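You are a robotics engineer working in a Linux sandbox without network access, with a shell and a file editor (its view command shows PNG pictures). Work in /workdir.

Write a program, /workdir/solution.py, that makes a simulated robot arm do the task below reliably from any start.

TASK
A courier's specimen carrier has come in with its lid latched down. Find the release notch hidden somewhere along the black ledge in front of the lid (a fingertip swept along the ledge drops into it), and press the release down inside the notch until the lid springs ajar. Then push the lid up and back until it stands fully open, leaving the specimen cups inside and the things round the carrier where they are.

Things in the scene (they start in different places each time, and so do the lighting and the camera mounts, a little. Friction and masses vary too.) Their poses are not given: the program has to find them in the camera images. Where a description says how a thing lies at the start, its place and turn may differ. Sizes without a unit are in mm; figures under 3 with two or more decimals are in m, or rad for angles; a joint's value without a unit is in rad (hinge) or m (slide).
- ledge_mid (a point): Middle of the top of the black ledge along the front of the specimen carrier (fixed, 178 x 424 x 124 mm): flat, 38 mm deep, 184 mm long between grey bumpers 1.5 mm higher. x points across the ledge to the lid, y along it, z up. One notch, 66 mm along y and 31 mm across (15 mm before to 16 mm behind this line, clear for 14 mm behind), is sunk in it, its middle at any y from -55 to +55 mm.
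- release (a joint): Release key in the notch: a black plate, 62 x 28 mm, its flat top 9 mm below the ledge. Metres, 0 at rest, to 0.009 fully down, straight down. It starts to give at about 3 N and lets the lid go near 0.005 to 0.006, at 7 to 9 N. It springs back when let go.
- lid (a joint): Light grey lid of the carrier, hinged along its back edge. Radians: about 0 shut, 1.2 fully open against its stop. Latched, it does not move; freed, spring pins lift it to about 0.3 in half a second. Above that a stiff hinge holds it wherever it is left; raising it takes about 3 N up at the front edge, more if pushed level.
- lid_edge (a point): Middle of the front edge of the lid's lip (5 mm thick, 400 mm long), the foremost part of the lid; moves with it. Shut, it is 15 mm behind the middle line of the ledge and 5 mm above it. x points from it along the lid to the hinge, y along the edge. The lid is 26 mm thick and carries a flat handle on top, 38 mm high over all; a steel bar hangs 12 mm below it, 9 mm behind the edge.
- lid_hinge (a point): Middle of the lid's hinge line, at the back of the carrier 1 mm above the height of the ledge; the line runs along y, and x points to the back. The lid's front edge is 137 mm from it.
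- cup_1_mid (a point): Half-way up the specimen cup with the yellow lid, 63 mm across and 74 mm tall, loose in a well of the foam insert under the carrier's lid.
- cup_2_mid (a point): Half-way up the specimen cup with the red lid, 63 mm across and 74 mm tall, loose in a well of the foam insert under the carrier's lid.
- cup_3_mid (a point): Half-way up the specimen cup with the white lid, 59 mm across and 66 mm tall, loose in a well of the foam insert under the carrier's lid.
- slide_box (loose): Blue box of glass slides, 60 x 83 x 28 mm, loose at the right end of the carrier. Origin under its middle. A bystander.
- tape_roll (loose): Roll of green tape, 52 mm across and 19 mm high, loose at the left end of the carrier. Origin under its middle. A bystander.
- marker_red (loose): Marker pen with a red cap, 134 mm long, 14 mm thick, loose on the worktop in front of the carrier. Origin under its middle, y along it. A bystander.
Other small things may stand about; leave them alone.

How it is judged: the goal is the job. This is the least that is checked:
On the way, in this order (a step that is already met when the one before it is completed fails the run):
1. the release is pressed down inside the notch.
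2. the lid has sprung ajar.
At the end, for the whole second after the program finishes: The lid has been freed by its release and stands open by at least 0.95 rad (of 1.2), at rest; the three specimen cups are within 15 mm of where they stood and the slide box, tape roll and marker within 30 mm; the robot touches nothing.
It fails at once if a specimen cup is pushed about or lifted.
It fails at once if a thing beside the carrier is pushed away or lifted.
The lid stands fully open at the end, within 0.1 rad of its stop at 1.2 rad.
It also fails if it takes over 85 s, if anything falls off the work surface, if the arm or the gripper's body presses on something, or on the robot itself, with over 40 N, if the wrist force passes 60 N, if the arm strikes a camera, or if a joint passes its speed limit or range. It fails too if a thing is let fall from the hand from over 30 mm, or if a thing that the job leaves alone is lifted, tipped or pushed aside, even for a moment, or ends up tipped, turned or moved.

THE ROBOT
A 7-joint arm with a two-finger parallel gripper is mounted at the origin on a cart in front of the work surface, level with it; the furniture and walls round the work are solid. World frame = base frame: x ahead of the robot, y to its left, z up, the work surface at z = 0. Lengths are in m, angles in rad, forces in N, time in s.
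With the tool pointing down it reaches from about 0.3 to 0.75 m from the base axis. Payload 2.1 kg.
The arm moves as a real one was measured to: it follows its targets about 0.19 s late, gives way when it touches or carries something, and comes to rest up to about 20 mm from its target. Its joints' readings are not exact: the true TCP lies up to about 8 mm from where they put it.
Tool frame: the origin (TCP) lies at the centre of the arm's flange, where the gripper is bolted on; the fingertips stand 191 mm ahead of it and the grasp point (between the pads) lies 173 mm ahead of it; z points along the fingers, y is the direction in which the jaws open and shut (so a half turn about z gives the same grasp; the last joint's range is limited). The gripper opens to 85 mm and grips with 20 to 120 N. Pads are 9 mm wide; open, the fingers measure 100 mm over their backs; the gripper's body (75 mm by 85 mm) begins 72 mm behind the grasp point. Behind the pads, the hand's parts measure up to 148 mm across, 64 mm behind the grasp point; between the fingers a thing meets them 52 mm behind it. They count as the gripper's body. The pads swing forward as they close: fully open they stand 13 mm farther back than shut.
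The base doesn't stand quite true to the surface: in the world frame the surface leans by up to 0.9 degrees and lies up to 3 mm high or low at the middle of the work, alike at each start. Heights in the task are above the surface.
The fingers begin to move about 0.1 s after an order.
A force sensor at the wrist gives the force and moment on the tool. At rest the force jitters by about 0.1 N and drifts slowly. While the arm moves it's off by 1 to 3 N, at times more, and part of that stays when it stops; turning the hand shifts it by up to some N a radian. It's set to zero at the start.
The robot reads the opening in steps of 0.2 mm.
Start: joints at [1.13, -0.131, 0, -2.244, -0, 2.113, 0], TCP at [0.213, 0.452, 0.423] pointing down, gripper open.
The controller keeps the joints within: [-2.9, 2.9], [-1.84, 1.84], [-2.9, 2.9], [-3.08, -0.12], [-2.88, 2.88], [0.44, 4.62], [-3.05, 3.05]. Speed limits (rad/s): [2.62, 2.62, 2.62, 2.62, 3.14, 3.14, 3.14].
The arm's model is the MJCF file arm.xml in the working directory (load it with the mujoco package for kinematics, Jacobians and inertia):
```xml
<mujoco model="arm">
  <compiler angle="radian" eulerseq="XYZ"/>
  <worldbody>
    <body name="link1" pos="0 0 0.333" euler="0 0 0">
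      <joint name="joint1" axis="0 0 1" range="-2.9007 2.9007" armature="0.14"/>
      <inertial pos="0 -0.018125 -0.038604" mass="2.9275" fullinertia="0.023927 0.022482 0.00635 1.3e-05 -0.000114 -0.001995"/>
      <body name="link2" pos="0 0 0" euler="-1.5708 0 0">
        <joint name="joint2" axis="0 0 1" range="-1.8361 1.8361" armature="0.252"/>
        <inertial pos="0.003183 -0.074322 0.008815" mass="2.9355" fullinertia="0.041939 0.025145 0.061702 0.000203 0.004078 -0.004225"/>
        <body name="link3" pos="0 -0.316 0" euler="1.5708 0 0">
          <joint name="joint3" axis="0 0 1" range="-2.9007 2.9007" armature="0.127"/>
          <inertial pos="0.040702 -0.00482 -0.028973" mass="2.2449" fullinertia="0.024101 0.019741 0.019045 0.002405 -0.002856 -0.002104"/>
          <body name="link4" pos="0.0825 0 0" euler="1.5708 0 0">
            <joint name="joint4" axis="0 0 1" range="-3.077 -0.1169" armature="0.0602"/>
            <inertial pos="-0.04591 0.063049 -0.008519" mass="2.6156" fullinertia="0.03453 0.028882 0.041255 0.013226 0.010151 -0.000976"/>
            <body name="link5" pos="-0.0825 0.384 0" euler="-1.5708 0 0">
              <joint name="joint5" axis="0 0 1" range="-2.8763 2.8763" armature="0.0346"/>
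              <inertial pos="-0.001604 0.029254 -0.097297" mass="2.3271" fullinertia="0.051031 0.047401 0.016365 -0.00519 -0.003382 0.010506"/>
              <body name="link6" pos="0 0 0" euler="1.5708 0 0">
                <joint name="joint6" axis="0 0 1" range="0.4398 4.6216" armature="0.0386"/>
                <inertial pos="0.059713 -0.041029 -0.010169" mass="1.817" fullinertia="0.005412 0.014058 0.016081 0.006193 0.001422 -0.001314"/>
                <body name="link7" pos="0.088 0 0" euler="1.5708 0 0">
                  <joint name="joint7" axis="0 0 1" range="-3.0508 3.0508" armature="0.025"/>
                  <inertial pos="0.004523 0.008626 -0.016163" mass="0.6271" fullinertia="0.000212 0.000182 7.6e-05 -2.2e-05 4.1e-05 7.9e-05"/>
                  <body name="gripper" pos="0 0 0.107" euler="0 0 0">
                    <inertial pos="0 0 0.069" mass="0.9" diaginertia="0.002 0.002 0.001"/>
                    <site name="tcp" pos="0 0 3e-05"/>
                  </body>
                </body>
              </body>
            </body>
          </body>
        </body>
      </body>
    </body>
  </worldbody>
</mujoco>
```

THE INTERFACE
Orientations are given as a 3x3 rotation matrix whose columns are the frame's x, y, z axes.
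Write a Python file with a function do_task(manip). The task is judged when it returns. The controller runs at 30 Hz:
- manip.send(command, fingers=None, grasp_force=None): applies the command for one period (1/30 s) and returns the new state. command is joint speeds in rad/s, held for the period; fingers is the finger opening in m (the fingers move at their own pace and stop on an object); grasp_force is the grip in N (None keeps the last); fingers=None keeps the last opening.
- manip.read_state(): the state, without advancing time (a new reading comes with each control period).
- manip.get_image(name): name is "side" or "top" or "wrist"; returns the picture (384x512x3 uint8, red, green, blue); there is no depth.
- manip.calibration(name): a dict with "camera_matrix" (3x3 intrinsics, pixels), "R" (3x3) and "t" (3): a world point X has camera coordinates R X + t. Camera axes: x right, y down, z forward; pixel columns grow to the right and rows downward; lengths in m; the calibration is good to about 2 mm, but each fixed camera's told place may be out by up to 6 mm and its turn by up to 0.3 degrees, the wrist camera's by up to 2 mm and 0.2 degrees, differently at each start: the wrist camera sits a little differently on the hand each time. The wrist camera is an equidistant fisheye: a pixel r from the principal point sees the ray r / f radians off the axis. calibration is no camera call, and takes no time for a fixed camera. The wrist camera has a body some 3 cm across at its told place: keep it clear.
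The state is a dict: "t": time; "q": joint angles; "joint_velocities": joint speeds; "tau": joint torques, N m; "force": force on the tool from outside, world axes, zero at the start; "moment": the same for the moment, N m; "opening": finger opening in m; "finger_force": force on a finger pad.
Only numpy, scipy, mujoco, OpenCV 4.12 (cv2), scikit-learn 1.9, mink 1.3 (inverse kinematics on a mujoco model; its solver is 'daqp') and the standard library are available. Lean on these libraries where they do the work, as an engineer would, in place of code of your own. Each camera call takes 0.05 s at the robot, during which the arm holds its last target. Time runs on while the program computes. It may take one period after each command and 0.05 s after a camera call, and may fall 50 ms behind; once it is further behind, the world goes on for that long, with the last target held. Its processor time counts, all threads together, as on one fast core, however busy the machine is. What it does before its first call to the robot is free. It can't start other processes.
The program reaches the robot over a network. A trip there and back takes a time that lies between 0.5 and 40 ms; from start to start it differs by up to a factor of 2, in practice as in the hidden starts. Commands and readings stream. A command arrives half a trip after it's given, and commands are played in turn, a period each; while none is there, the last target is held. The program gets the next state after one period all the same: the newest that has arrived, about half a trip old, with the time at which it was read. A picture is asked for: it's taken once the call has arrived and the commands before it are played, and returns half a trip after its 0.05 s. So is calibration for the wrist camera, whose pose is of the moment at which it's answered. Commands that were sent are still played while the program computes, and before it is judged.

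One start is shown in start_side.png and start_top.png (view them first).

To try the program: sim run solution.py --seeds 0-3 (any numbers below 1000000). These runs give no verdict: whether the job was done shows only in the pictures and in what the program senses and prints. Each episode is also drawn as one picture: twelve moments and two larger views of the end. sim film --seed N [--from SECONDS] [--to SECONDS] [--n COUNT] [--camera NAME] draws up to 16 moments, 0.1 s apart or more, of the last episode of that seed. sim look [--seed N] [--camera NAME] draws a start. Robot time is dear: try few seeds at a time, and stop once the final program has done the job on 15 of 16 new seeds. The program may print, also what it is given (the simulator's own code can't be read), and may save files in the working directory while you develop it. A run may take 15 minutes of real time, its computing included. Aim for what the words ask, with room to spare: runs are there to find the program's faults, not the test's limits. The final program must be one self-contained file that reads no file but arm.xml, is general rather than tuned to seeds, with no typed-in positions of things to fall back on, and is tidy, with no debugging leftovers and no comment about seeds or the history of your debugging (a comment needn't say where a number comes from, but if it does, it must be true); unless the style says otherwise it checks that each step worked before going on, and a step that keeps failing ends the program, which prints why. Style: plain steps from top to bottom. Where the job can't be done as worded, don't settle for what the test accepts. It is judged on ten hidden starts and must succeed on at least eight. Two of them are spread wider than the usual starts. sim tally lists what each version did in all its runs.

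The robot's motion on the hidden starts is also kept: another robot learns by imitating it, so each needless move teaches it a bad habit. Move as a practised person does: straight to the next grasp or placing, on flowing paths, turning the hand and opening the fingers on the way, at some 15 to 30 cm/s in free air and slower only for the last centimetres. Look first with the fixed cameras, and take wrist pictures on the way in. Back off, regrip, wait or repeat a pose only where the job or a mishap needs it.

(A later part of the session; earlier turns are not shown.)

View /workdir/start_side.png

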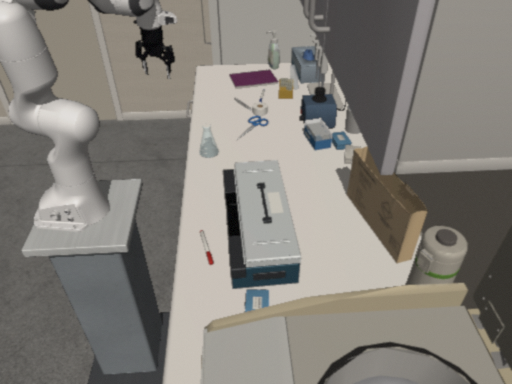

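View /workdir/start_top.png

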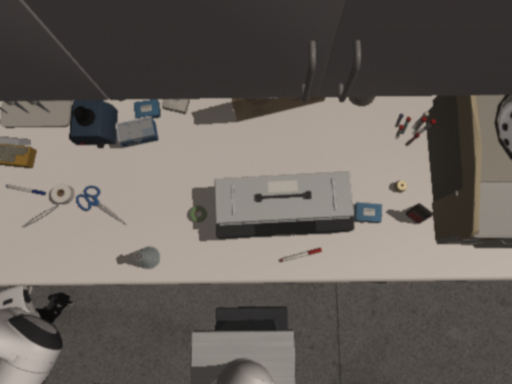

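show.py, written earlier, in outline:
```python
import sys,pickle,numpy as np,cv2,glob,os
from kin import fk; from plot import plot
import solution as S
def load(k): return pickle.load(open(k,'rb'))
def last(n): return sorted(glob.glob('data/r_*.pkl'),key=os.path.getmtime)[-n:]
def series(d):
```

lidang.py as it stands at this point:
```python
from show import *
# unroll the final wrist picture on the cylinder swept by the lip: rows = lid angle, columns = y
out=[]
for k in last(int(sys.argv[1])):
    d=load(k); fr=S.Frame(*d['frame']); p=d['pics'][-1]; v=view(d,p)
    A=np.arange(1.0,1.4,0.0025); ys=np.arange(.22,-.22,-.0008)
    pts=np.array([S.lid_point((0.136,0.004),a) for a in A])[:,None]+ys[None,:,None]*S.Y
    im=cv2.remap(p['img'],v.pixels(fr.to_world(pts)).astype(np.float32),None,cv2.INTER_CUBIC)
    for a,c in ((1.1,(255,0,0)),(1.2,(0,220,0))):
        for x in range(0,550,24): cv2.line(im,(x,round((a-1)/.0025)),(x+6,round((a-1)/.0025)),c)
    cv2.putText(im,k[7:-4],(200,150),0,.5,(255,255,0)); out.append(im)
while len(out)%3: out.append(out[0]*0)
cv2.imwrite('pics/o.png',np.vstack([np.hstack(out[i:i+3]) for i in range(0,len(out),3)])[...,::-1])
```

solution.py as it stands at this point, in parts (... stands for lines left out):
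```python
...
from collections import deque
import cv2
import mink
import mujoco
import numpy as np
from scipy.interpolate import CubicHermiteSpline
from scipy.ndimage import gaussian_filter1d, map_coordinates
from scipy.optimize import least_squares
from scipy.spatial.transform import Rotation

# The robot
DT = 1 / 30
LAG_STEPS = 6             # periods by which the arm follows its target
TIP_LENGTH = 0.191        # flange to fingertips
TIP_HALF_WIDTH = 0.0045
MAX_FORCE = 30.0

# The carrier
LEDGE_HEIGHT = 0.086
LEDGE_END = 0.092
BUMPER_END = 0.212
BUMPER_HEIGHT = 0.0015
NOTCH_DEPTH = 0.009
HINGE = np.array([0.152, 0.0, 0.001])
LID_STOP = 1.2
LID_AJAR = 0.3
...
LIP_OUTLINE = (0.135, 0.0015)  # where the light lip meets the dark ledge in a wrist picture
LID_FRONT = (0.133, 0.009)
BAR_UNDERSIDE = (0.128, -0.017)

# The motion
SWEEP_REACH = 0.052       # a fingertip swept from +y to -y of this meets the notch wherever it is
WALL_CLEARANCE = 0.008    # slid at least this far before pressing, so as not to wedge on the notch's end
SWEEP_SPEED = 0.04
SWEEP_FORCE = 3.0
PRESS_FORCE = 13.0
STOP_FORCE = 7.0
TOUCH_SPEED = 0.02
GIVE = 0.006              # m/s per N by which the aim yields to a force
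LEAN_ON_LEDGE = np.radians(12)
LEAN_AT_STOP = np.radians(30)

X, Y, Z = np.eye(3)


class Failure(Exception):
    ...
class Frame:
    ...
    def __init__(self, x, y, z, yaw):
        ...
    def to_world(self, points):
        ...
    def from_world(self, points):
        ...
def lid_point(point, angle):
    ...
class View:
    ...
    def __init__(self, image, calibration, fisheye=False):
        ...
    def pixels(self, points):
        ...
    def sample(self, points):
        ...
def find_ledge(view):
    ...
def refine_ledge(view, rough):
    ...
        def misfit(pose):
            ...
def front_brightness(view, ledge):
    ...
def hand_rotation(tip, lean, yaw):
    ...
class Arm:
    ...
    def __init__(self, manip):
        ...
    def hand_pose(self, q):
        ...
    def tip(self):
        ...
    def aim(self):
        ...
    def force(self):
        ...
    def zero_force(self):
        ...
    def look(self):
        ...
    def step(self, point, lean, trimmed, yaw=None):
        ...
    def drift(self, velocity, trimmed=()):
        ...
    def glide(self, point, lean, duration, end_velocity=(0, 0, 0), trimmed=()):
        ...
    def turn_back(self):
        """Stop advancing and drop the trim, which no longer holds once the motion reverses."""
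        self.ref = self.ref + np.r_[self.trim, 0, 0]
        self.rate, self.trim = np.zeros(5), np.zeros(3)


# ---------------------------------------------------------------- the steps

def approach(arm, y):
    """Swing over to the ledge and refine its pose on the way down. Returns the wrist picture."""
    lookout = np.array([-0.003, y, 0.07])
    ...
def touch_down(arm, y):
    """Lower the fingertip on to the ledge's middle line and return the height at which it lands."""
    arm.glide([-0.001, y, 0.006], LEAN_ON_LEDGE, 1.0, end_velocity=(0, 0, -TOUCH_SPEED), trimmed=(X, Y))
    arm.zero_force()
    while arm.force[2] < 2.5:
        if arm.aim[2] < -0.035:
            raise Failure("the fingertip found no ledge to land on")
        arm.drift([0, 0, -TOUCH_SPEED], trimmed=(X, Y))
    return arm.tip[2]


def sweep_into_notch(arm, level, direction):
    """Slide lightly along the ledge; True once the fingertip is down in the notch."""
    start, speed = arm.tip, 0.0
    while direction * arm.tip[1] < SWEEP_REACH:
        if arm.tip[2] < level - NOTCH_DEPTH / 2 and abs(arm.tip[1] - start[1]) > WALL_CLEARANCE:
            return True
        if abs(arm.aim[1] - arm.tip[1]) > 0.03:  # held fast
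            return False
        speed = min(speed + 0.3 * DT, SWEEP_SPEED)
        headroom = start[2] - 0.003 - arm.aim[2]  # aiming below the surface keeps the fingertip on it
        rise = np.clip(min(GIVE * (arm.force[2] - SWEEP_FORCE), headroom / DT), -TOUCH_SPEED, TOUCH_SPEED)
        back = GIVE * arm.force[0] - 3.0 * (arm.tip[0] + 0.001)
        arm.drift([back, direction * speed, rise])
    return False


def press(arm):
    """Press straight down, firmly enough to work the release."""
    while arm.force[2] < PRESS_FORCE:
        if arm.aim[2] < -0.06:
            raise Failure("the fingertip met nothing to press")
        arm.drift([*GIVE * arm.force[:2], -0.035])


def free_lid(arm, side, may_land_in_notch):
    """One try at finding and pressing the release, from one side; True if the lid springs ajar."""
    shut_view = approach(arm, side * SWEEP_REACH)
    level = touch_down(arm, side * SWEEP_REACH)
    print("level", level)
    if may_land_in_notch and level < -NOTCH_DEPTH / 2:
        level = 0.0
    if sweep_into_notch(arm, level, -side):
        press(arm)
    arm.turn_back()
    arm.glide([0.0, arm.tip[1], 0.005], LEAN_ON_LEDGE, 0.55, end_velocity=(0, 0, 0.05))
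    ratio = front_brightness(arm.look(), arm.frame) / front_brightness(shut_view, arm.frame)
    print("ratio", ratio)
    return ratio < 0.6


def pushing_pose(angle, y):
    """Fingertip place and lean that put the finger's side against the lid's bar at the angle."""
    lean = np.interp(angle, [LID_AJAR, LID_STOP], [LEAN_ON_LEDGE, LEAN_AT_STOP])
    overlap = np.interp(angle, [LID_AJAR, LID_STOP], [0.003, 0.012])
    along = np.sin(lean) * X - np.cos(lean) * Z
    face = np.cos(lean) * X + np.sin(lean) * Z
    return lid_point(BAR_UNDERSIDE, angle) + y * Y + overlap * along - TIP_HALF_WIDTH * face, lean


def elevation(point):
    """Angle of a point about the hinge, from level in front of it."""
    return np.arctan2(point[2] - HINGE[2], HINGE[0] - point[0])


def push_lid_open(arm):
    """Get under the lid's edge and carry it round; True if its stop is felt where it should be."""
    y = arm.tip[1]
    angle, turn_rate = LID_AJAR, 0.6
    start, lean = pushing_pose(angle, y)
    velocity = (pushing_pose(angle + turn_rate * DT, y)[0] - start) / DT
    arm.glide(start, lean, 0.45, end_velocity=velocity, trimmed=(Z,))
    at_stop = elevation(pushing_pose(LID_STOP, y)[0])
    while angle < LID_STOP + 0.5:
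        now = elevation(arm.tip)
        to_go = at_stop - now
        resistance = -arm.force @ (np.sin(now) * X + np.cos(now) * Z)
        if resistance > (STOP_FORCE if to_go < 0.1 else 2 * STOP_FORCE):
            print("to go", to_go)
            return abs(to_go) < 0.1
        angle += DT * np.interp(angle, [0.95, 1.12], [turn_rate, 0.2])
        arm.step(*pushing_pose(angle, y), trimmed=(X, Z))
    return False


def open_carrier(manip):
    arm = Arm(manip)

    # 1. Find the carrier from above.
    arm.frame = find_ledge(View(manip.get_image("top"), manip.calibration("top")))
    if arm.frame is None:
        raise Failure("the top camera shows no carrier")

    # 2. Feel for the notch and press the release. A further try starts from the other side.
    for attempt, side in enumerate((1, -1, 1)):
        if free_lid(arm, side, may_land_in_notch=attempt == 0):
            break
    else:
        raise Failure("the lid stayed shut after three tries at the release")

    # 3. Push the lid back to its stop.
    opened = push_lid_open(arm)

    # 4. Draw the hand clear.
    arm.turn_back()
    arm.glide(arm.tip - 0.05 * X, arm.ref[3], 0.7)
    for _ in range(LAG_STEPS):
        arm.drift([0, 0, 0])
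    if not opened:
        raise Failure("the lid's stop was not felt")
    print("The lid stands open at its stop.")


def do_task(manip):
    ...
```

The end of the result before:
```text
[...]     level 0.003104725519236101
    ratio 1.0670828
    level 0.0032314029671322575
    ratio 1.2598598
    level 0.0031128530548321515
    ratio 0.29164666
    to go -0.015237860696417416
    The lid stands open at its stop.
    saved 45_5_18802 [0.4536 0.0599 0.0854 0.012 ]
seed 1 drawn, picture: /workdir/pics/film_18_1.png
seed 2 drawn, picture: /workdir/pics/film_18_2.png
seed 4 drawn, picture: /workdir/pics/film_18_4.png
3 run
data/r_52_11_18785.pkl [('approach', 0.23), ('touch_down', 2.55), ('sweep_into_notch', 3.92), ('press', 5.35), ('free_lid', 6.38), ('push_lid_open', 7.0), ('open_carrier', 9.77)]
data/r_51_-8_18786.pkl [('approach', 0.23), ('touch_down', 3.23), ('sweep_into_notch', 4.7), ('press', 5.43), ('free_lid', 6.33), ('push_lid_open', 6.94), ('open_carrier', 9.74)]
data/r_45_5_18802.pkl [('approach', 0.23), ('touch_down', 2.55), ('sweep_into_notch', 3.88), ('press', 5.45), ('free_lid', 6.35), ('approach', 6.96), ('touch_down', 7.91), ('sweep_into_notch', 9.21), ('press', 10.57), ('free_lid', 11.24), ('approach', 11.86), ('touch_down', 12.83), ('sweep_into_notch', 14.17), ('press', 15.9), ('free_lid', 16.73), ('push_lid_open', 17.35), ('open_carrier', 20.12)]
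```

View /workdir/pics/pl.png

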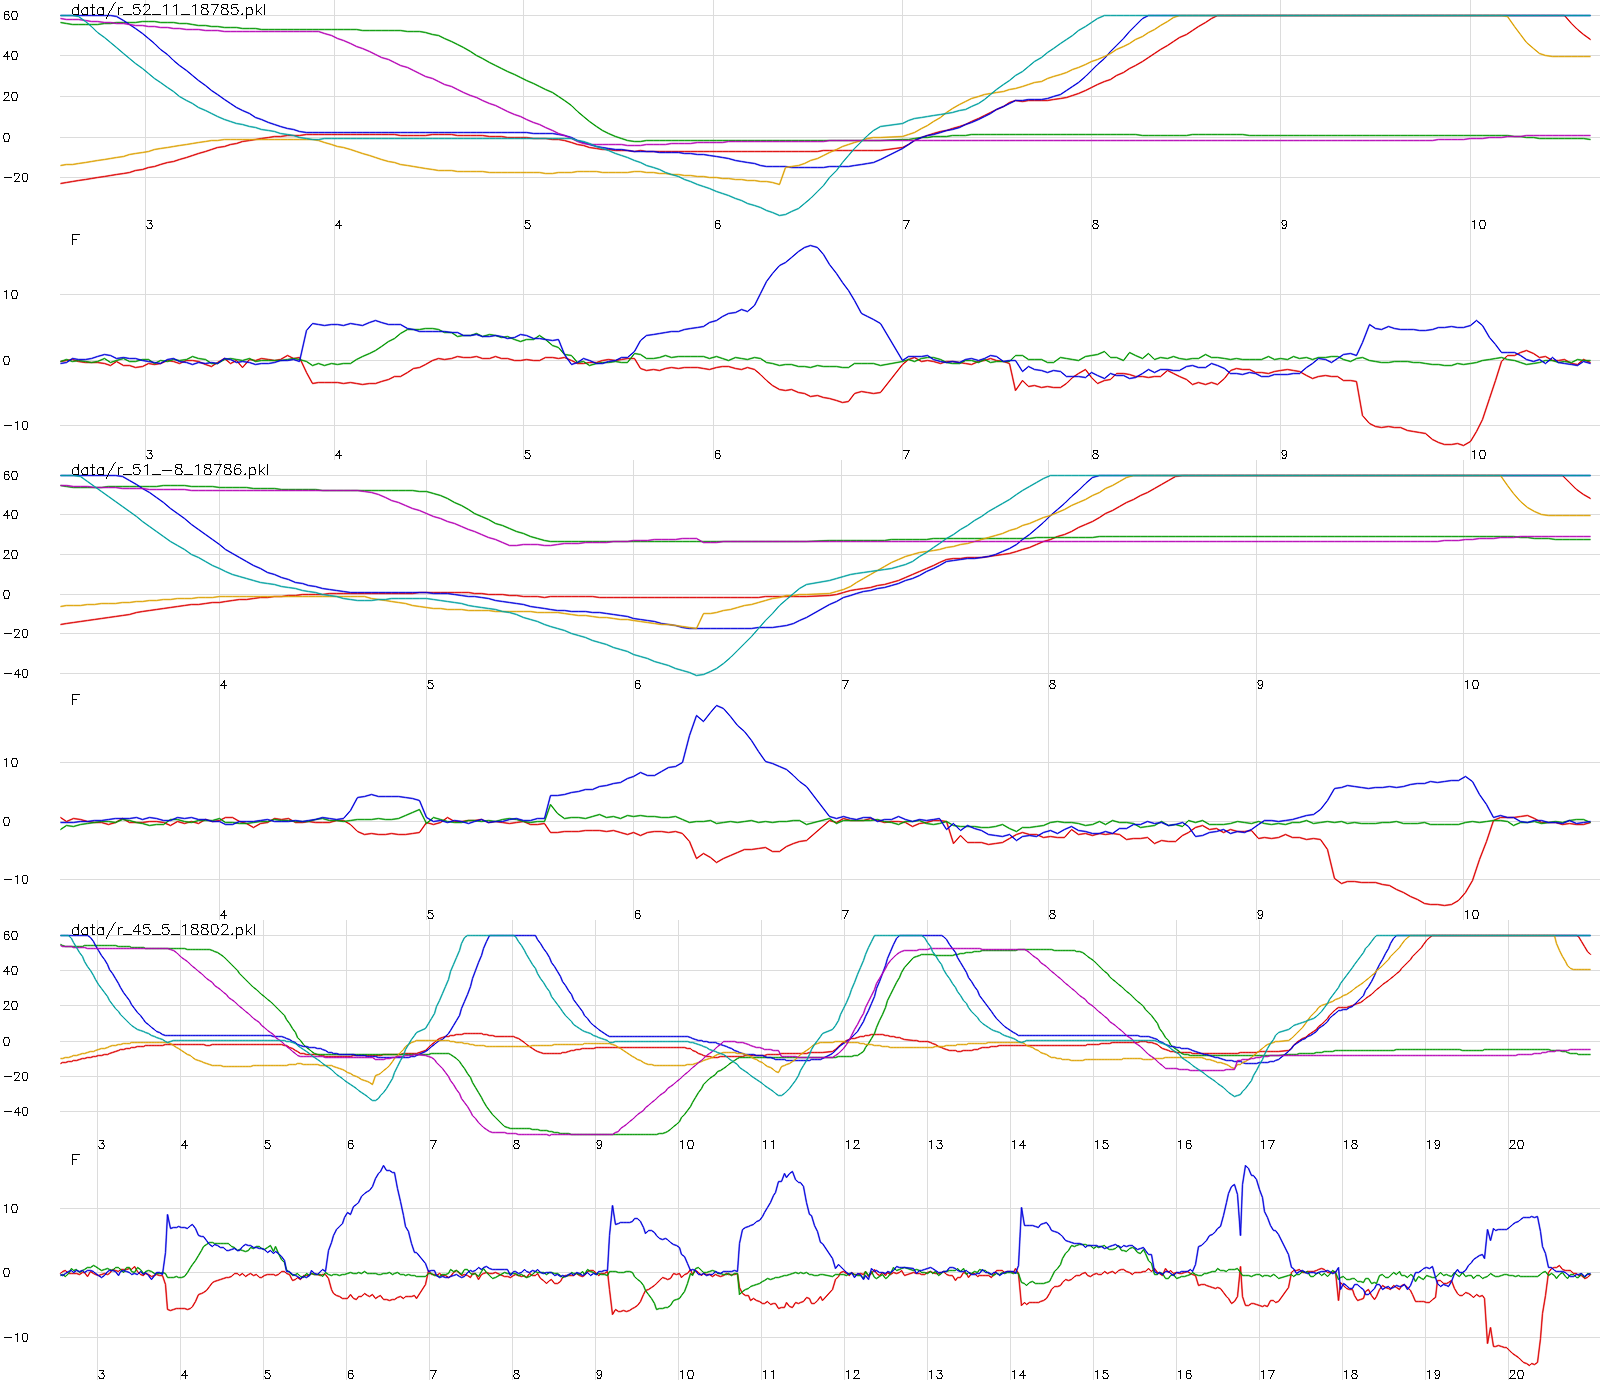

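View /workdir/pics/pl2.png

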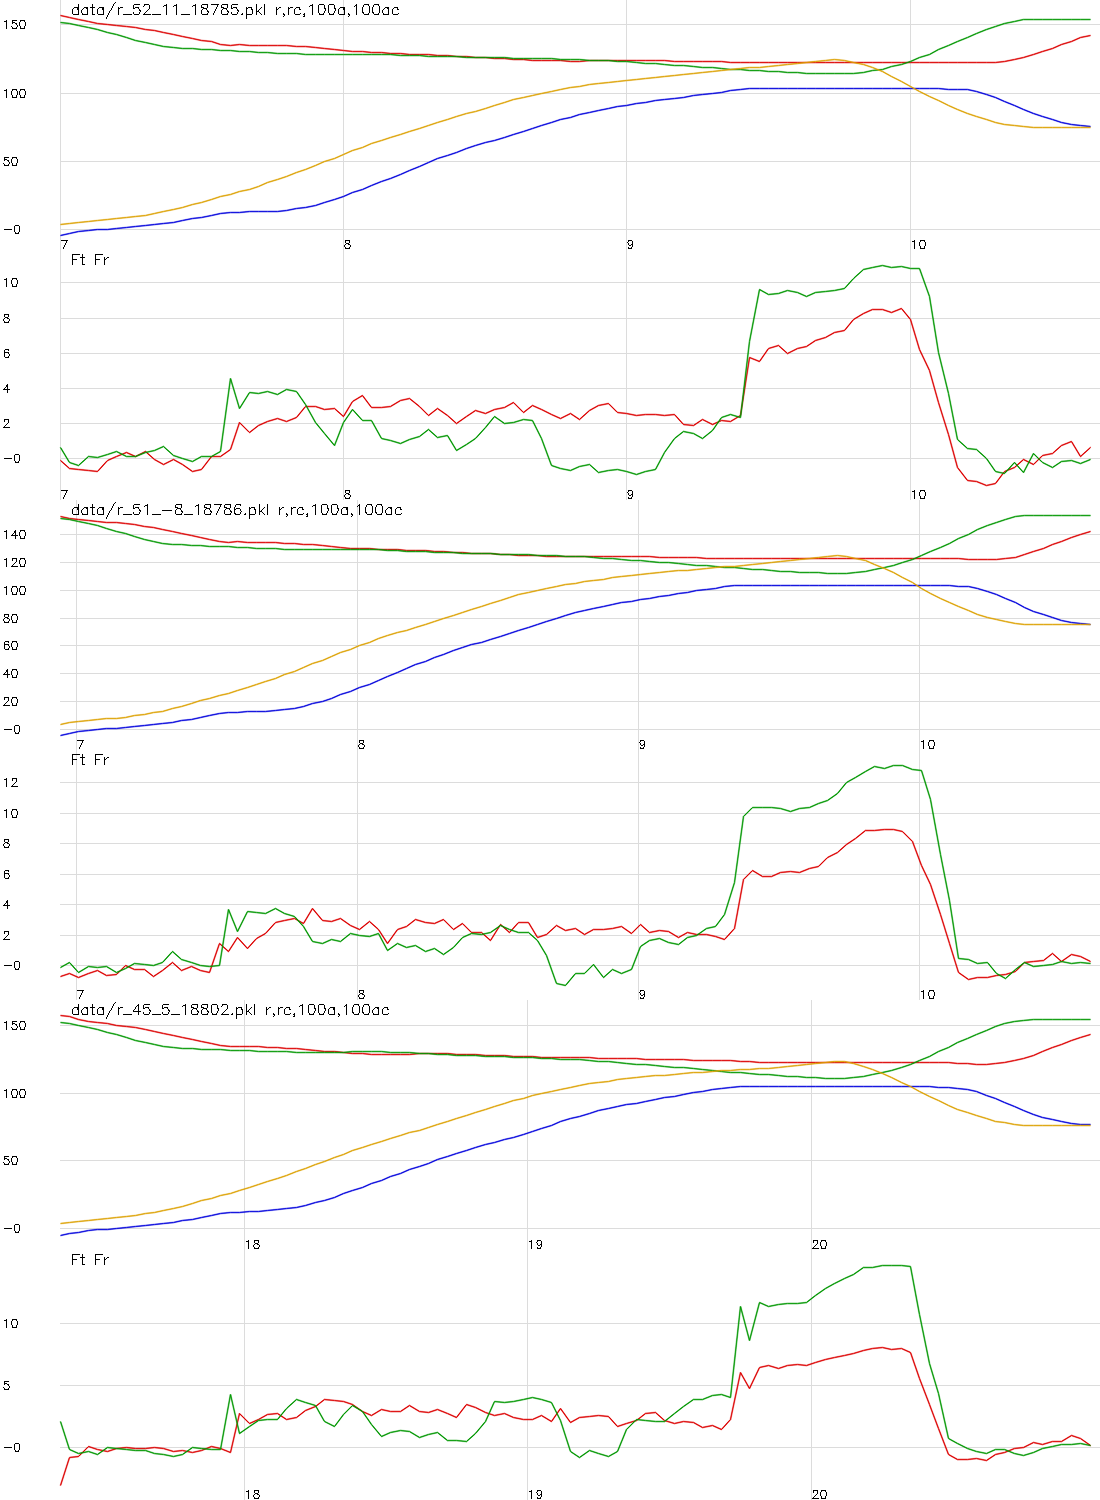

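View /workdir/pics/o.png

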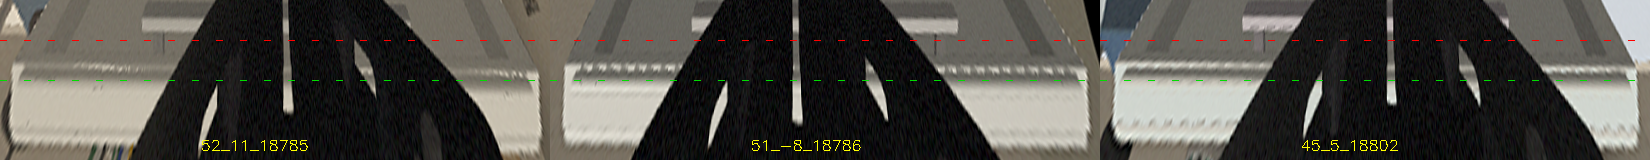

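```bash
cd /workdir; python - <<'E'
s=open('solution.py').read()
def rep(a,b):
    global s
    assert s.count(a)==1,a
    s=s.replace(a,b)
rep('''STOP_FORCE = 7.0
''','''STOP_FORCE = 9.0
JAM_FORCE = 20.0
''')
rep('''MAX_FORCE = 30.0
''','''CREEP = 0.0013            # m per N by which the fingertip gives way outwards when it bears down
MAX_FORCE = 35.0
''')
rep("arm.glide([-0.001, y, 0.006]","arm.glide([0.0, y, 0.008]")
rep("start, speed = arm.tip, 0.0","start, line, speed = arm.tip, arm.aim[0] - arm.tip[0] / 2, 0.0")
rep("        back = GIVE * arm.force[0] - 3.0 * (arm.tip[0] + 0.001)\n        arm.drift([back,",
    "        across = 10.0 * (line - CREEP * min(arm.force[2], SWEEP_FORCE) - arm.aim[0])\n        arm.drift([across,")
rep('''    if may_land_in_notch and level < -NOTCH_DEPTH / 2:
        level = 0.0
''','''    if may_land_in_notch and level < TIP_HALF_WIDTH * np.sin(LEAN_ON_LEDGE) - NOTCH_DEPTH / 2:
        level += NOTCH_DEPTH
''')
rep("[0.003, 0.012]","[0.003, 0.014]")
i=s.index("        now = elevation(arm.tip)"); j=s.index("        angle += DT")
s=s[:i]+'''        to_go = at_stop - elevation(arm.tip)
        if np.linalg.norm(arm.force) > (STOP_FORCE if to_go < 0.06 else JAM_FORCE):
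            print("to go", to_go)
            return to_go < 0.08
'''+s[j:]
i=s.index("def open_carrier")
s=s[:i]+'''def draw_back(arm):
    """Take the fingertip straight back, clear of the lid."""
    arm.turn_back()
    arm.glide(arm.tip - 0.05 * X, arm.ref[3], 0.7)
    for _ in range(LAG_STEPS):
        arm.drift([0, 0, 0])


def return_to_ledge(arm):
    """Go round the front of the lid and down to where the push begins."""
    _, y, z = arm.tip
    arm.glide([-0.015, y, z], LEAN_ON_LEDGE, 0.9, end_velocity=(0, 0, -0.05))
    arm.glide([0.0, y, 0.008], LEAN_ON_LEDGE, 1.0)


def open_carrier(manip, arm):
    # 1. Find the carrier from above.
    ledge = find_ledge(View(manip.get_image("top"), manip.calibration("top")))
    if ledge is None:
        raise Failure("the top camera shows no carrier")
    arm.frame = ledge

    # 2. Feel for the notch and press the release. A further try starts from the other side.
    for attempt, side in enumerate((1, -1, 1, -1)):
        if free_lid(arm, side, may_land_in_notch=attempt == 0):
            break
    else:
        raise Failure("the lid stayed shut after four tries at the release")

    # 3. Push the lid back to its stop and draw the hand clear.
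    for attempt in range(2):
        if attempt:
            return_to_ledge(arm)
        opened = push_lid_open(arm)
        draw_back(arm)
        if opened:
            break
    else:
        raise Failure("the lid's stop was not felt in two pushes")
    print("The lid stands open at its stop.")


def do_task(manip):
    arm = Arm(manip)
    try:
        open_carrier(manip, arm)
    except Failure as reason:
        arm.relax()
        print("Stopped:", reason)
'''
rep('''        self.rate, self.trim = np.zeros(5), np.zeros(3)
''','''        self.rate, self.trim = np.zeros(5), np.zeros(3)

    def relax(self):
        """Bring the target back to where the arm is, so that it presses on nothing."""
        speeds = (self.state["q"] - self.target.q) / (10 * DT)
        for _ in range(10):
            self.manip.send(speeds)
''')
open('solution.py','w').write(s)
E
cat > summ.py <<'E'
from show import *
for k in last(int(sys.argv[1])):
    d=load(k); t,P,C,F,T,ph=series(d); ph=np.array(ph); n=np.linalg.norm(F,axis=1)
    sw=np.where(ph=='sweep_into_notch')[0]; pr=np.where(ph=='press')[0]; pu=np.where(ph=='push_lid_open')[0]
    e=pu[-1]; q=np.array([l['st']['q'] for l in d['log']])
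    print(k[7:-4],f'land x{P[sw[0],0]:.1f} sweepx {P[sw,0].min():.1f}..{P[sw,0].max():.1f} Fsw {n[sw].max():.0f} press {np.round(P[pr[-1]],1)} zmin {P[:,2].min():.1f} Fpr {n[pr[0]:pu[0]].max():.0f} lift {n[pu[3]:e-6].max():.1f} stop {n[e-6:].max():.0f} r {np.hypot(152-P[e,0],P[e,2]-1):.0f} endx {P[-1,0]-P[e,0]:.0f} endF {n[-1]:.1f} q4 {q[:,3].min():.2f}')
E
cat solution.py rec_tail.py > dev.py; sim run dev.py --seeds 1,3,4,8; python show.py 4 z;  python lidang.py 4; python summ.py 4
```

View /workdir/pics/pl.png

```text
seed 1: ran (12.39 s, 0.19 s of it while the program computed)
  peaks (forces smoothed over 0.04 s; joint_speed as a share of its limit): {'wrist_N': 19.5, 'joint_speed': 0.22}
  printed:
    level 0.0024213200914118965
    ratio 0.33398208
    to go 0.0014132300155629274
    The lid stands open at its stop.
    saved 52_11_18914 [0.5217 0.1117 0.087  0.009 ]
seed 3: ran (12.8 s, 0.2 s of it while the program computed)
  peaks (forces smoothed over 0.04 s; joint_speed as a share of its limit): {'wrist_N': 19.01, 'joint_speed': 0.26}
  printed:
    level 0.0007417416657729548
    ratio 0.25127304
    to go -0.009342178752902663
    The lid stands open at its stop.
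    saved 52_-4_18914 [ 0.5287 -0.0414  0.0878 -0.0624]
seed 4: ran (12.13 s, 0.1 s of it while the program computed)
  peaks (forces smoothed over 0.04 s; joint_speed as a share of its limit): {'wrist_N': 21.37, 'joint_speed': 0.24}
  printed:
    level 0.003155666765777998
    ratio 0.2810054
    to go -0.010295763734523344
    The lid stands open at its stop.
    saved 45_6_18914 [0.4537 0.0601 0.0854 0.0082]
seed 8: ran (12.33 s, 0.12 s of it while the program computed)
  peaks (forces smoothed over 0.04 s; joint_speed as a share of its limit): {'wrist_N': 16.88, 'joint_speed': 0.26}
  printed:
    level 0.0009145809657474802
    ratio 0.23009172
    to go -0.008506064474919084
    The lid stands open at its stop.
    saved 44_0_18923 [ 4.480e-01 -1.000e-04  8.720e-02  2.863e-01]
seed 1 drawn, picture: /workdir/pics/film_22_1.png
seed 3 drawn, picture: /workdir/pics/film_22_3.png
seed 4 drawn, picture: /workdir/pics/film_22_4.png
seed 8 drawn, picture: /workdir/pics/film_22_8.png
4 run
data/r_52_11_18914.pkl [('approach', 0.23), ('touch_down', 2.55), ('sweep_into_notch', 4.05), ('press', 5.62), ('free_lid', 6.68), ('push_lid_open', 7.3), ('draw_back', 9.73)]
data/r_52_-4_18914.pkl [('approach', 0.26), ('touch_down', 3.09), ('sweep_into_notch', 4.69), ('press', 6.19), ('free_lid', 7.09), ('push_lid_open', 7.69), ('draw_back', 10.19)]
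data/r_45_6_18914.pkl [('approach', 0.23), ('touch_down', 2.55), ('sweep_into_notch', 3.98), ('press', 5.58), ('free_lid', 6.52), ('push_lid_open', 7.12), ('draw_back', 9.56)]
data/r_44_0_18923.pkl [('approach', 0.26), ('touch_down', 2.77), ('sweep_into_notch', 4.41), ('press', 5.94), ('free_lid', 6.67), ('push_lid_open', 7.3), ('draw_back', 9.73)]
52_11_18914 land x2.4 sweepx 2.4..7.1 Fsw 10 press [  4.7  -7.7 -16.5] zmin -16.6 Fpr 20 lift 4.6 stop 13 r 121 endx -41 endF 0.1 q4 -2.56
52_-4_18914 land x2.3 sweepx 2.2..4.3 Fsw 9 press [  2.6   1.5 -18. ] zmin -18.1 Fpr 20 lift 4.7 stop 12 r 122 endx -42 endF 1.2 q4 -2.57
45_6_18914 land x-1.4 sweepx -1.4..7.1 Fsw 10 press [  5.3  -8.9 -15.7] zmin -15.8 Fpr 22 lift 6.1 stop 15 r 121 endx -42 endF 1.2 q4 -2.79
44_0_18923 land x1.1 sweepx -8.3..1.1 Fsw 11 press [ -5.2  -5.4 -16.4] zmin -17.0 Fpr 18 lift 6.0 stop 13 r 121 endx -41 endF 0.2 q4 -2.81
```

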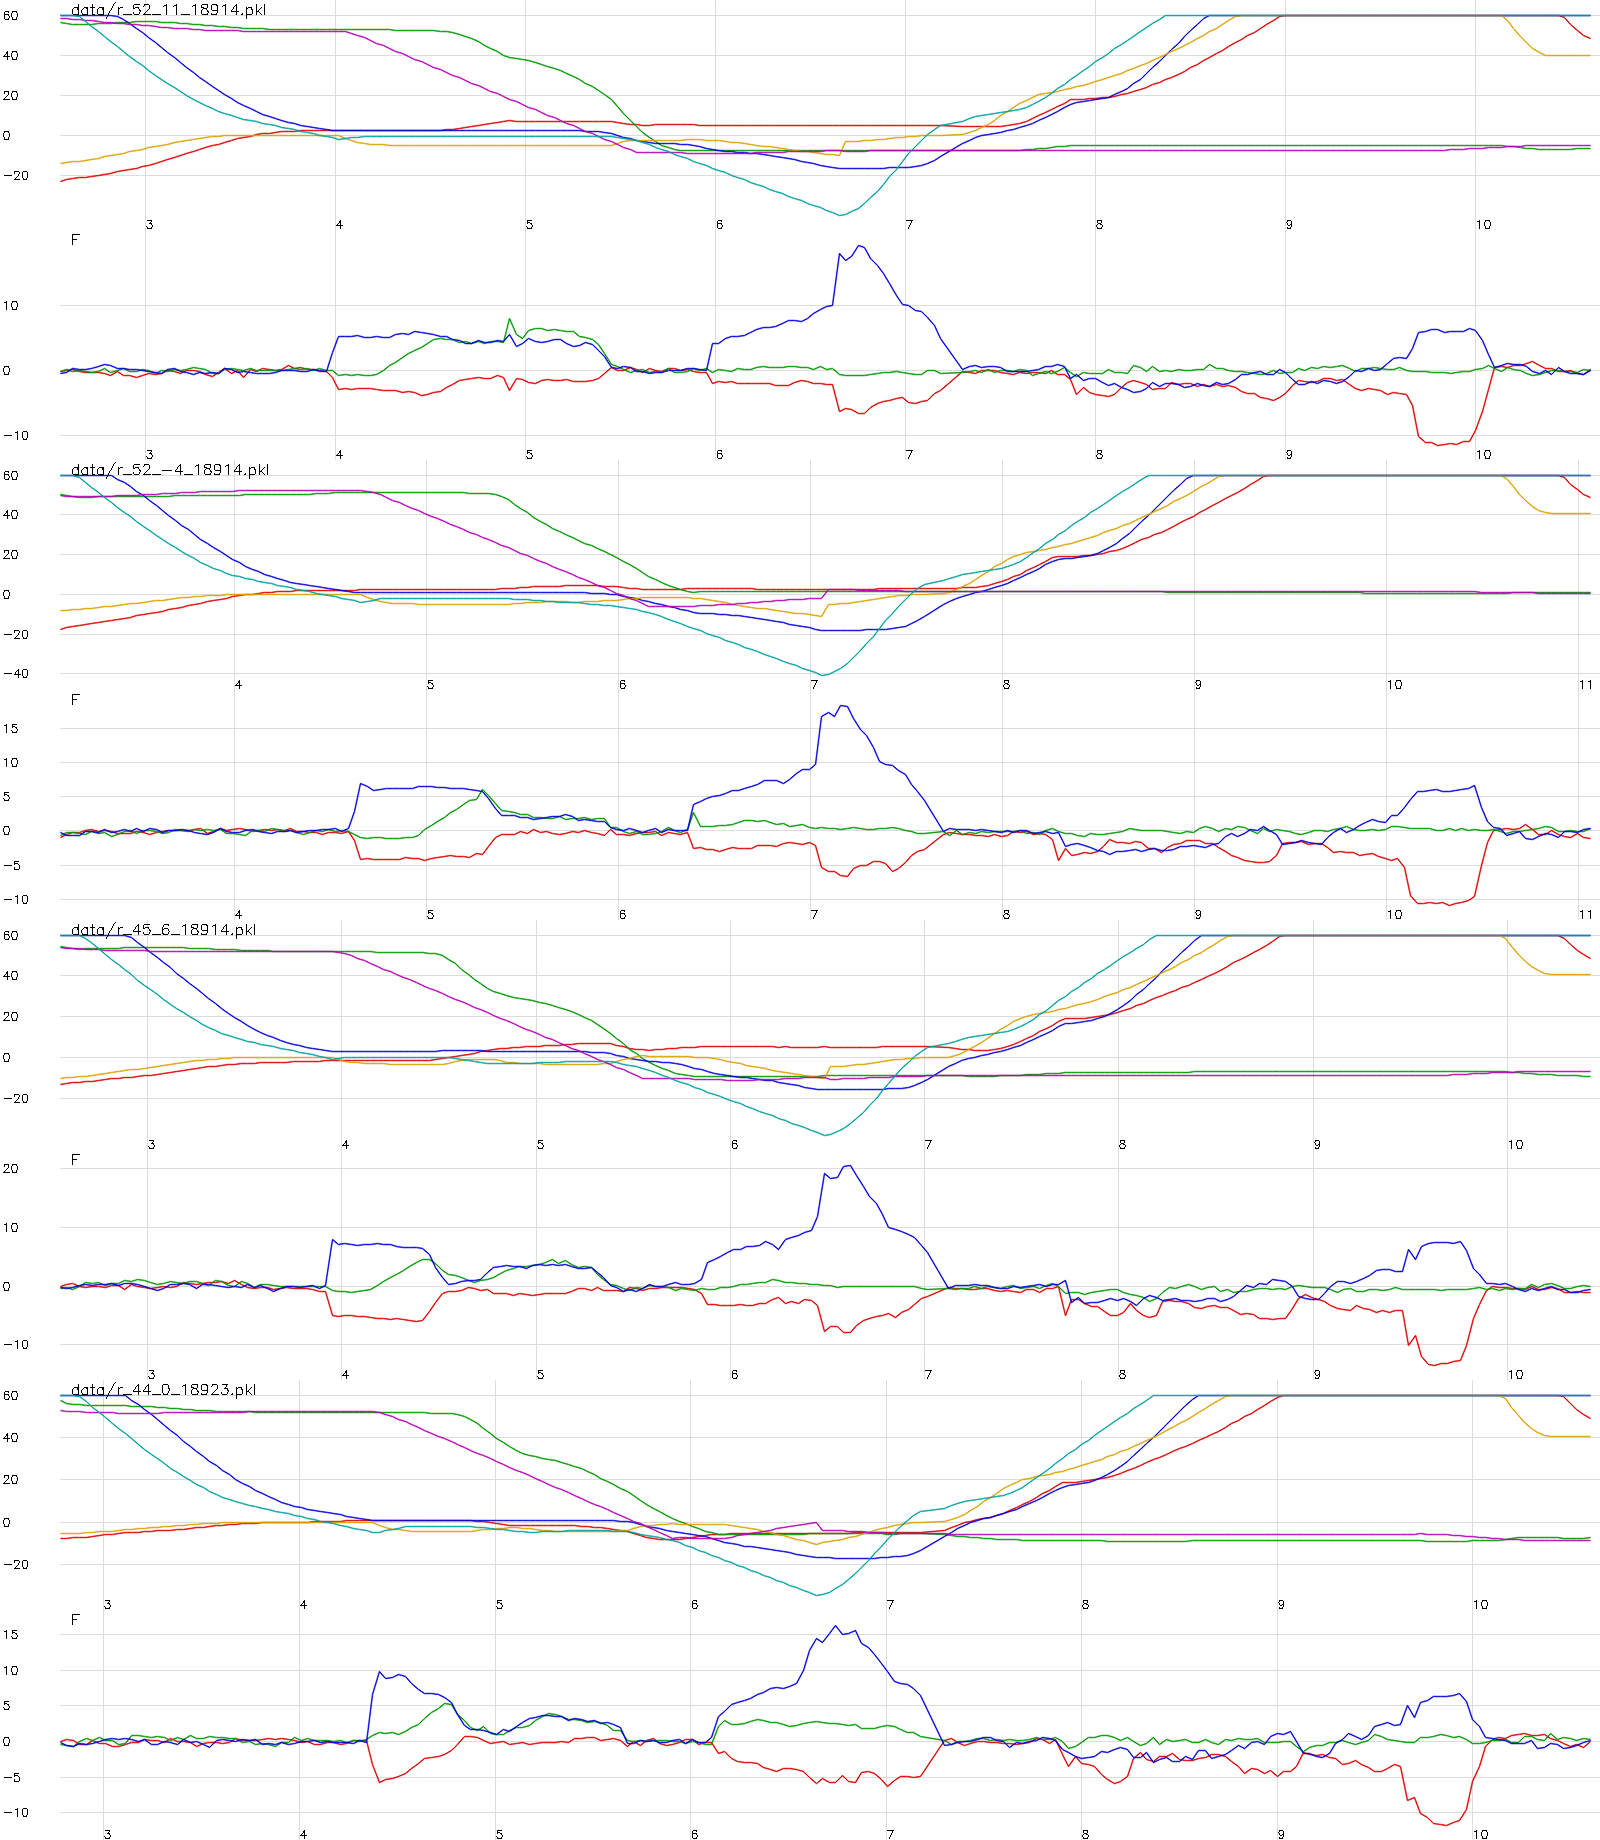

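```bash
cd /workdir; python - <<'E'
s=open('solution.py').read()
i=s.index("def sweep_into_notch"); j=s.index("def press")
s=s[:i]+'''def sweep_into_notch(arm, level, direction):
    """Slide lightly along the ledge's middle line; True once the fingertip rests in the notch."""
    start, line, speed, dropped = arm.tip, arm.aim[0], 0.0, False
    while arm.aim[2] > -0.04:
        tip, aim, load = arm.tip, arm.aim, arm.force[2]
        dropped = dropped or (tip[2] < level - NOTCH_DEPTH / 2 and abs(tip[1] - start[1]) > WALL_CLEARANCE)
        if dropped and load > TOUCH_FORCE:
            return True
        if direction * tip[1] > SWEEP_REACH + 0.01 or abs(aim[1] - tip[1]) > 0.035:  # past it, or held fast
            return False
        speed = 0.0 if dropped else min(speed + 0.4 * DT, SWEEP_SPEED)
        line -= 4.0 * tip[0] * DT
        across = line - 0.8 * tip[0] - CREEP * min(load, SWEEP_FORCE)
        headroom = start[2] - 0.002 - aim[2]  # aiming below the surface keeps the fingertip on it
        rise = -TOUCH_SPEED if dropped else min(GIVE * (load - SWEEP_FORCE), headroom / DT, TOUCH_SPEED)
        arm.drift([15.0 * (across - aim[0]), direction * speed, rise])
    return False


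'''+s[j:]
s=s.replace("while arm.force[2] < 2.5:","while arm.force[2] < TOUCH_FORCE:").replace("TOUCH_SPEED = 0.02\n","TOUCH_SPEED = 0.02\nTOUCH_FORCE = 2.0\n")
open('solution.py','w').write(s)
E
cat solution.py rec_tail.py > dev.py; sim run dev.py --seeds 1,7,4,8 | grep -v -e drawn -e printed; python show.py 4 z >/dev/null;  python lidang.py 4; python summ.py 4
```

View /workdir/pics/pl.png

```text
seed 1: ran (12.47 s, 0.17 s of it while the program computed)
  peaks (forces smoothed over 0.04 s; joint_speed as a share of its limit): {'wrist_N': 19.1, 'joint_speed': 0.22}
    level 0.0024213200914118965
    ratio 0.33049855
    to go 0.0021576320592906484
    The lid stands open at its stop.
    saved 52_11_18994 [0.5217 0.1117 0.087  0.009 ]
seed 7: ran (12.49 s, 0.08 s of it while the program computed)
  peaks (forces smoothed over 0.04 s; joint_speed as a share of its limit): {'wrist_N': 18.35, 'joint_speed': 0.25}
    level -0.00754141019904131
    ratio 0.2359029
    to go -0.007104452725597232
    The lid stands open at its stop.
    saved 55_-4_18997 [ 0.551  -0.0414  0.0872 -0.3417]
seed 4: ran (12.37 s, 0.1 s of it while the program computed)
  peaks (forces smoothed over 0.04 s; joint_speed as a share of its limit): {'wrist_N': 20.23, 'joint_speed': 0.24}
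    level 0.003155666765777998
    ratio 0.27614394
    to go -0.010028488555980264
    The lid stands open at its stop.
    saved 45_6_18996 [0.4537 0.0601 0.0854 0.0082]
seed 8: ran (12.63 s, 0.12 s of it while the program computed)
  peaks (forces smoothed over 0.04 s; joint_speed as a share of its limit): {'wrist_N': 21.68, 'joint_speed': 0.26}
    level 0.0009145809657474802
    ratio 0.23924321
    to go -0.00856255388844307
    The lid stands open at its stop.
    saved 44_0_18998 [ 4.480e-01 -1.000e-04  8.720e-02  2.863e-01]
4 run
52_11_18994 land x2.4 sweepx -4.1..3.3 Fsw 6 press [ -1.9  -2.3 -16.5] zmin -16.6 Fpr 20 lift 4.4 stop 12 r 121 endx -42 endF 0.8 q4 -2.55
45_6_18996 land x-1.4 sweepx -5.5..5.2 Fsw 10 press [ -2.1  -7.2 -15.6] zmin -15.7 Fpr 21 lift 6.0 stop 15 r 121 endx -42 endF 1.3 q4 -2.79
55_-4_18997 land x2.2 sweepx 2.0..2.3 Fsw 6 press [  1.8  35.5 -17.1] zmin -17.1 Fpr 20 lift 5.3 stop 11 r 121 endx -41 endF 1.3 q4 -2.51
44_0_18998 land x1.1 sweepx -3.0..3.3 Fsw 11 press [  3.3  -7.1 -17.7] zmin -17.9 Fpr 23 lift 5.5 stop 14 r 121 endx -41 endF 0.9 q4 -2.81
```

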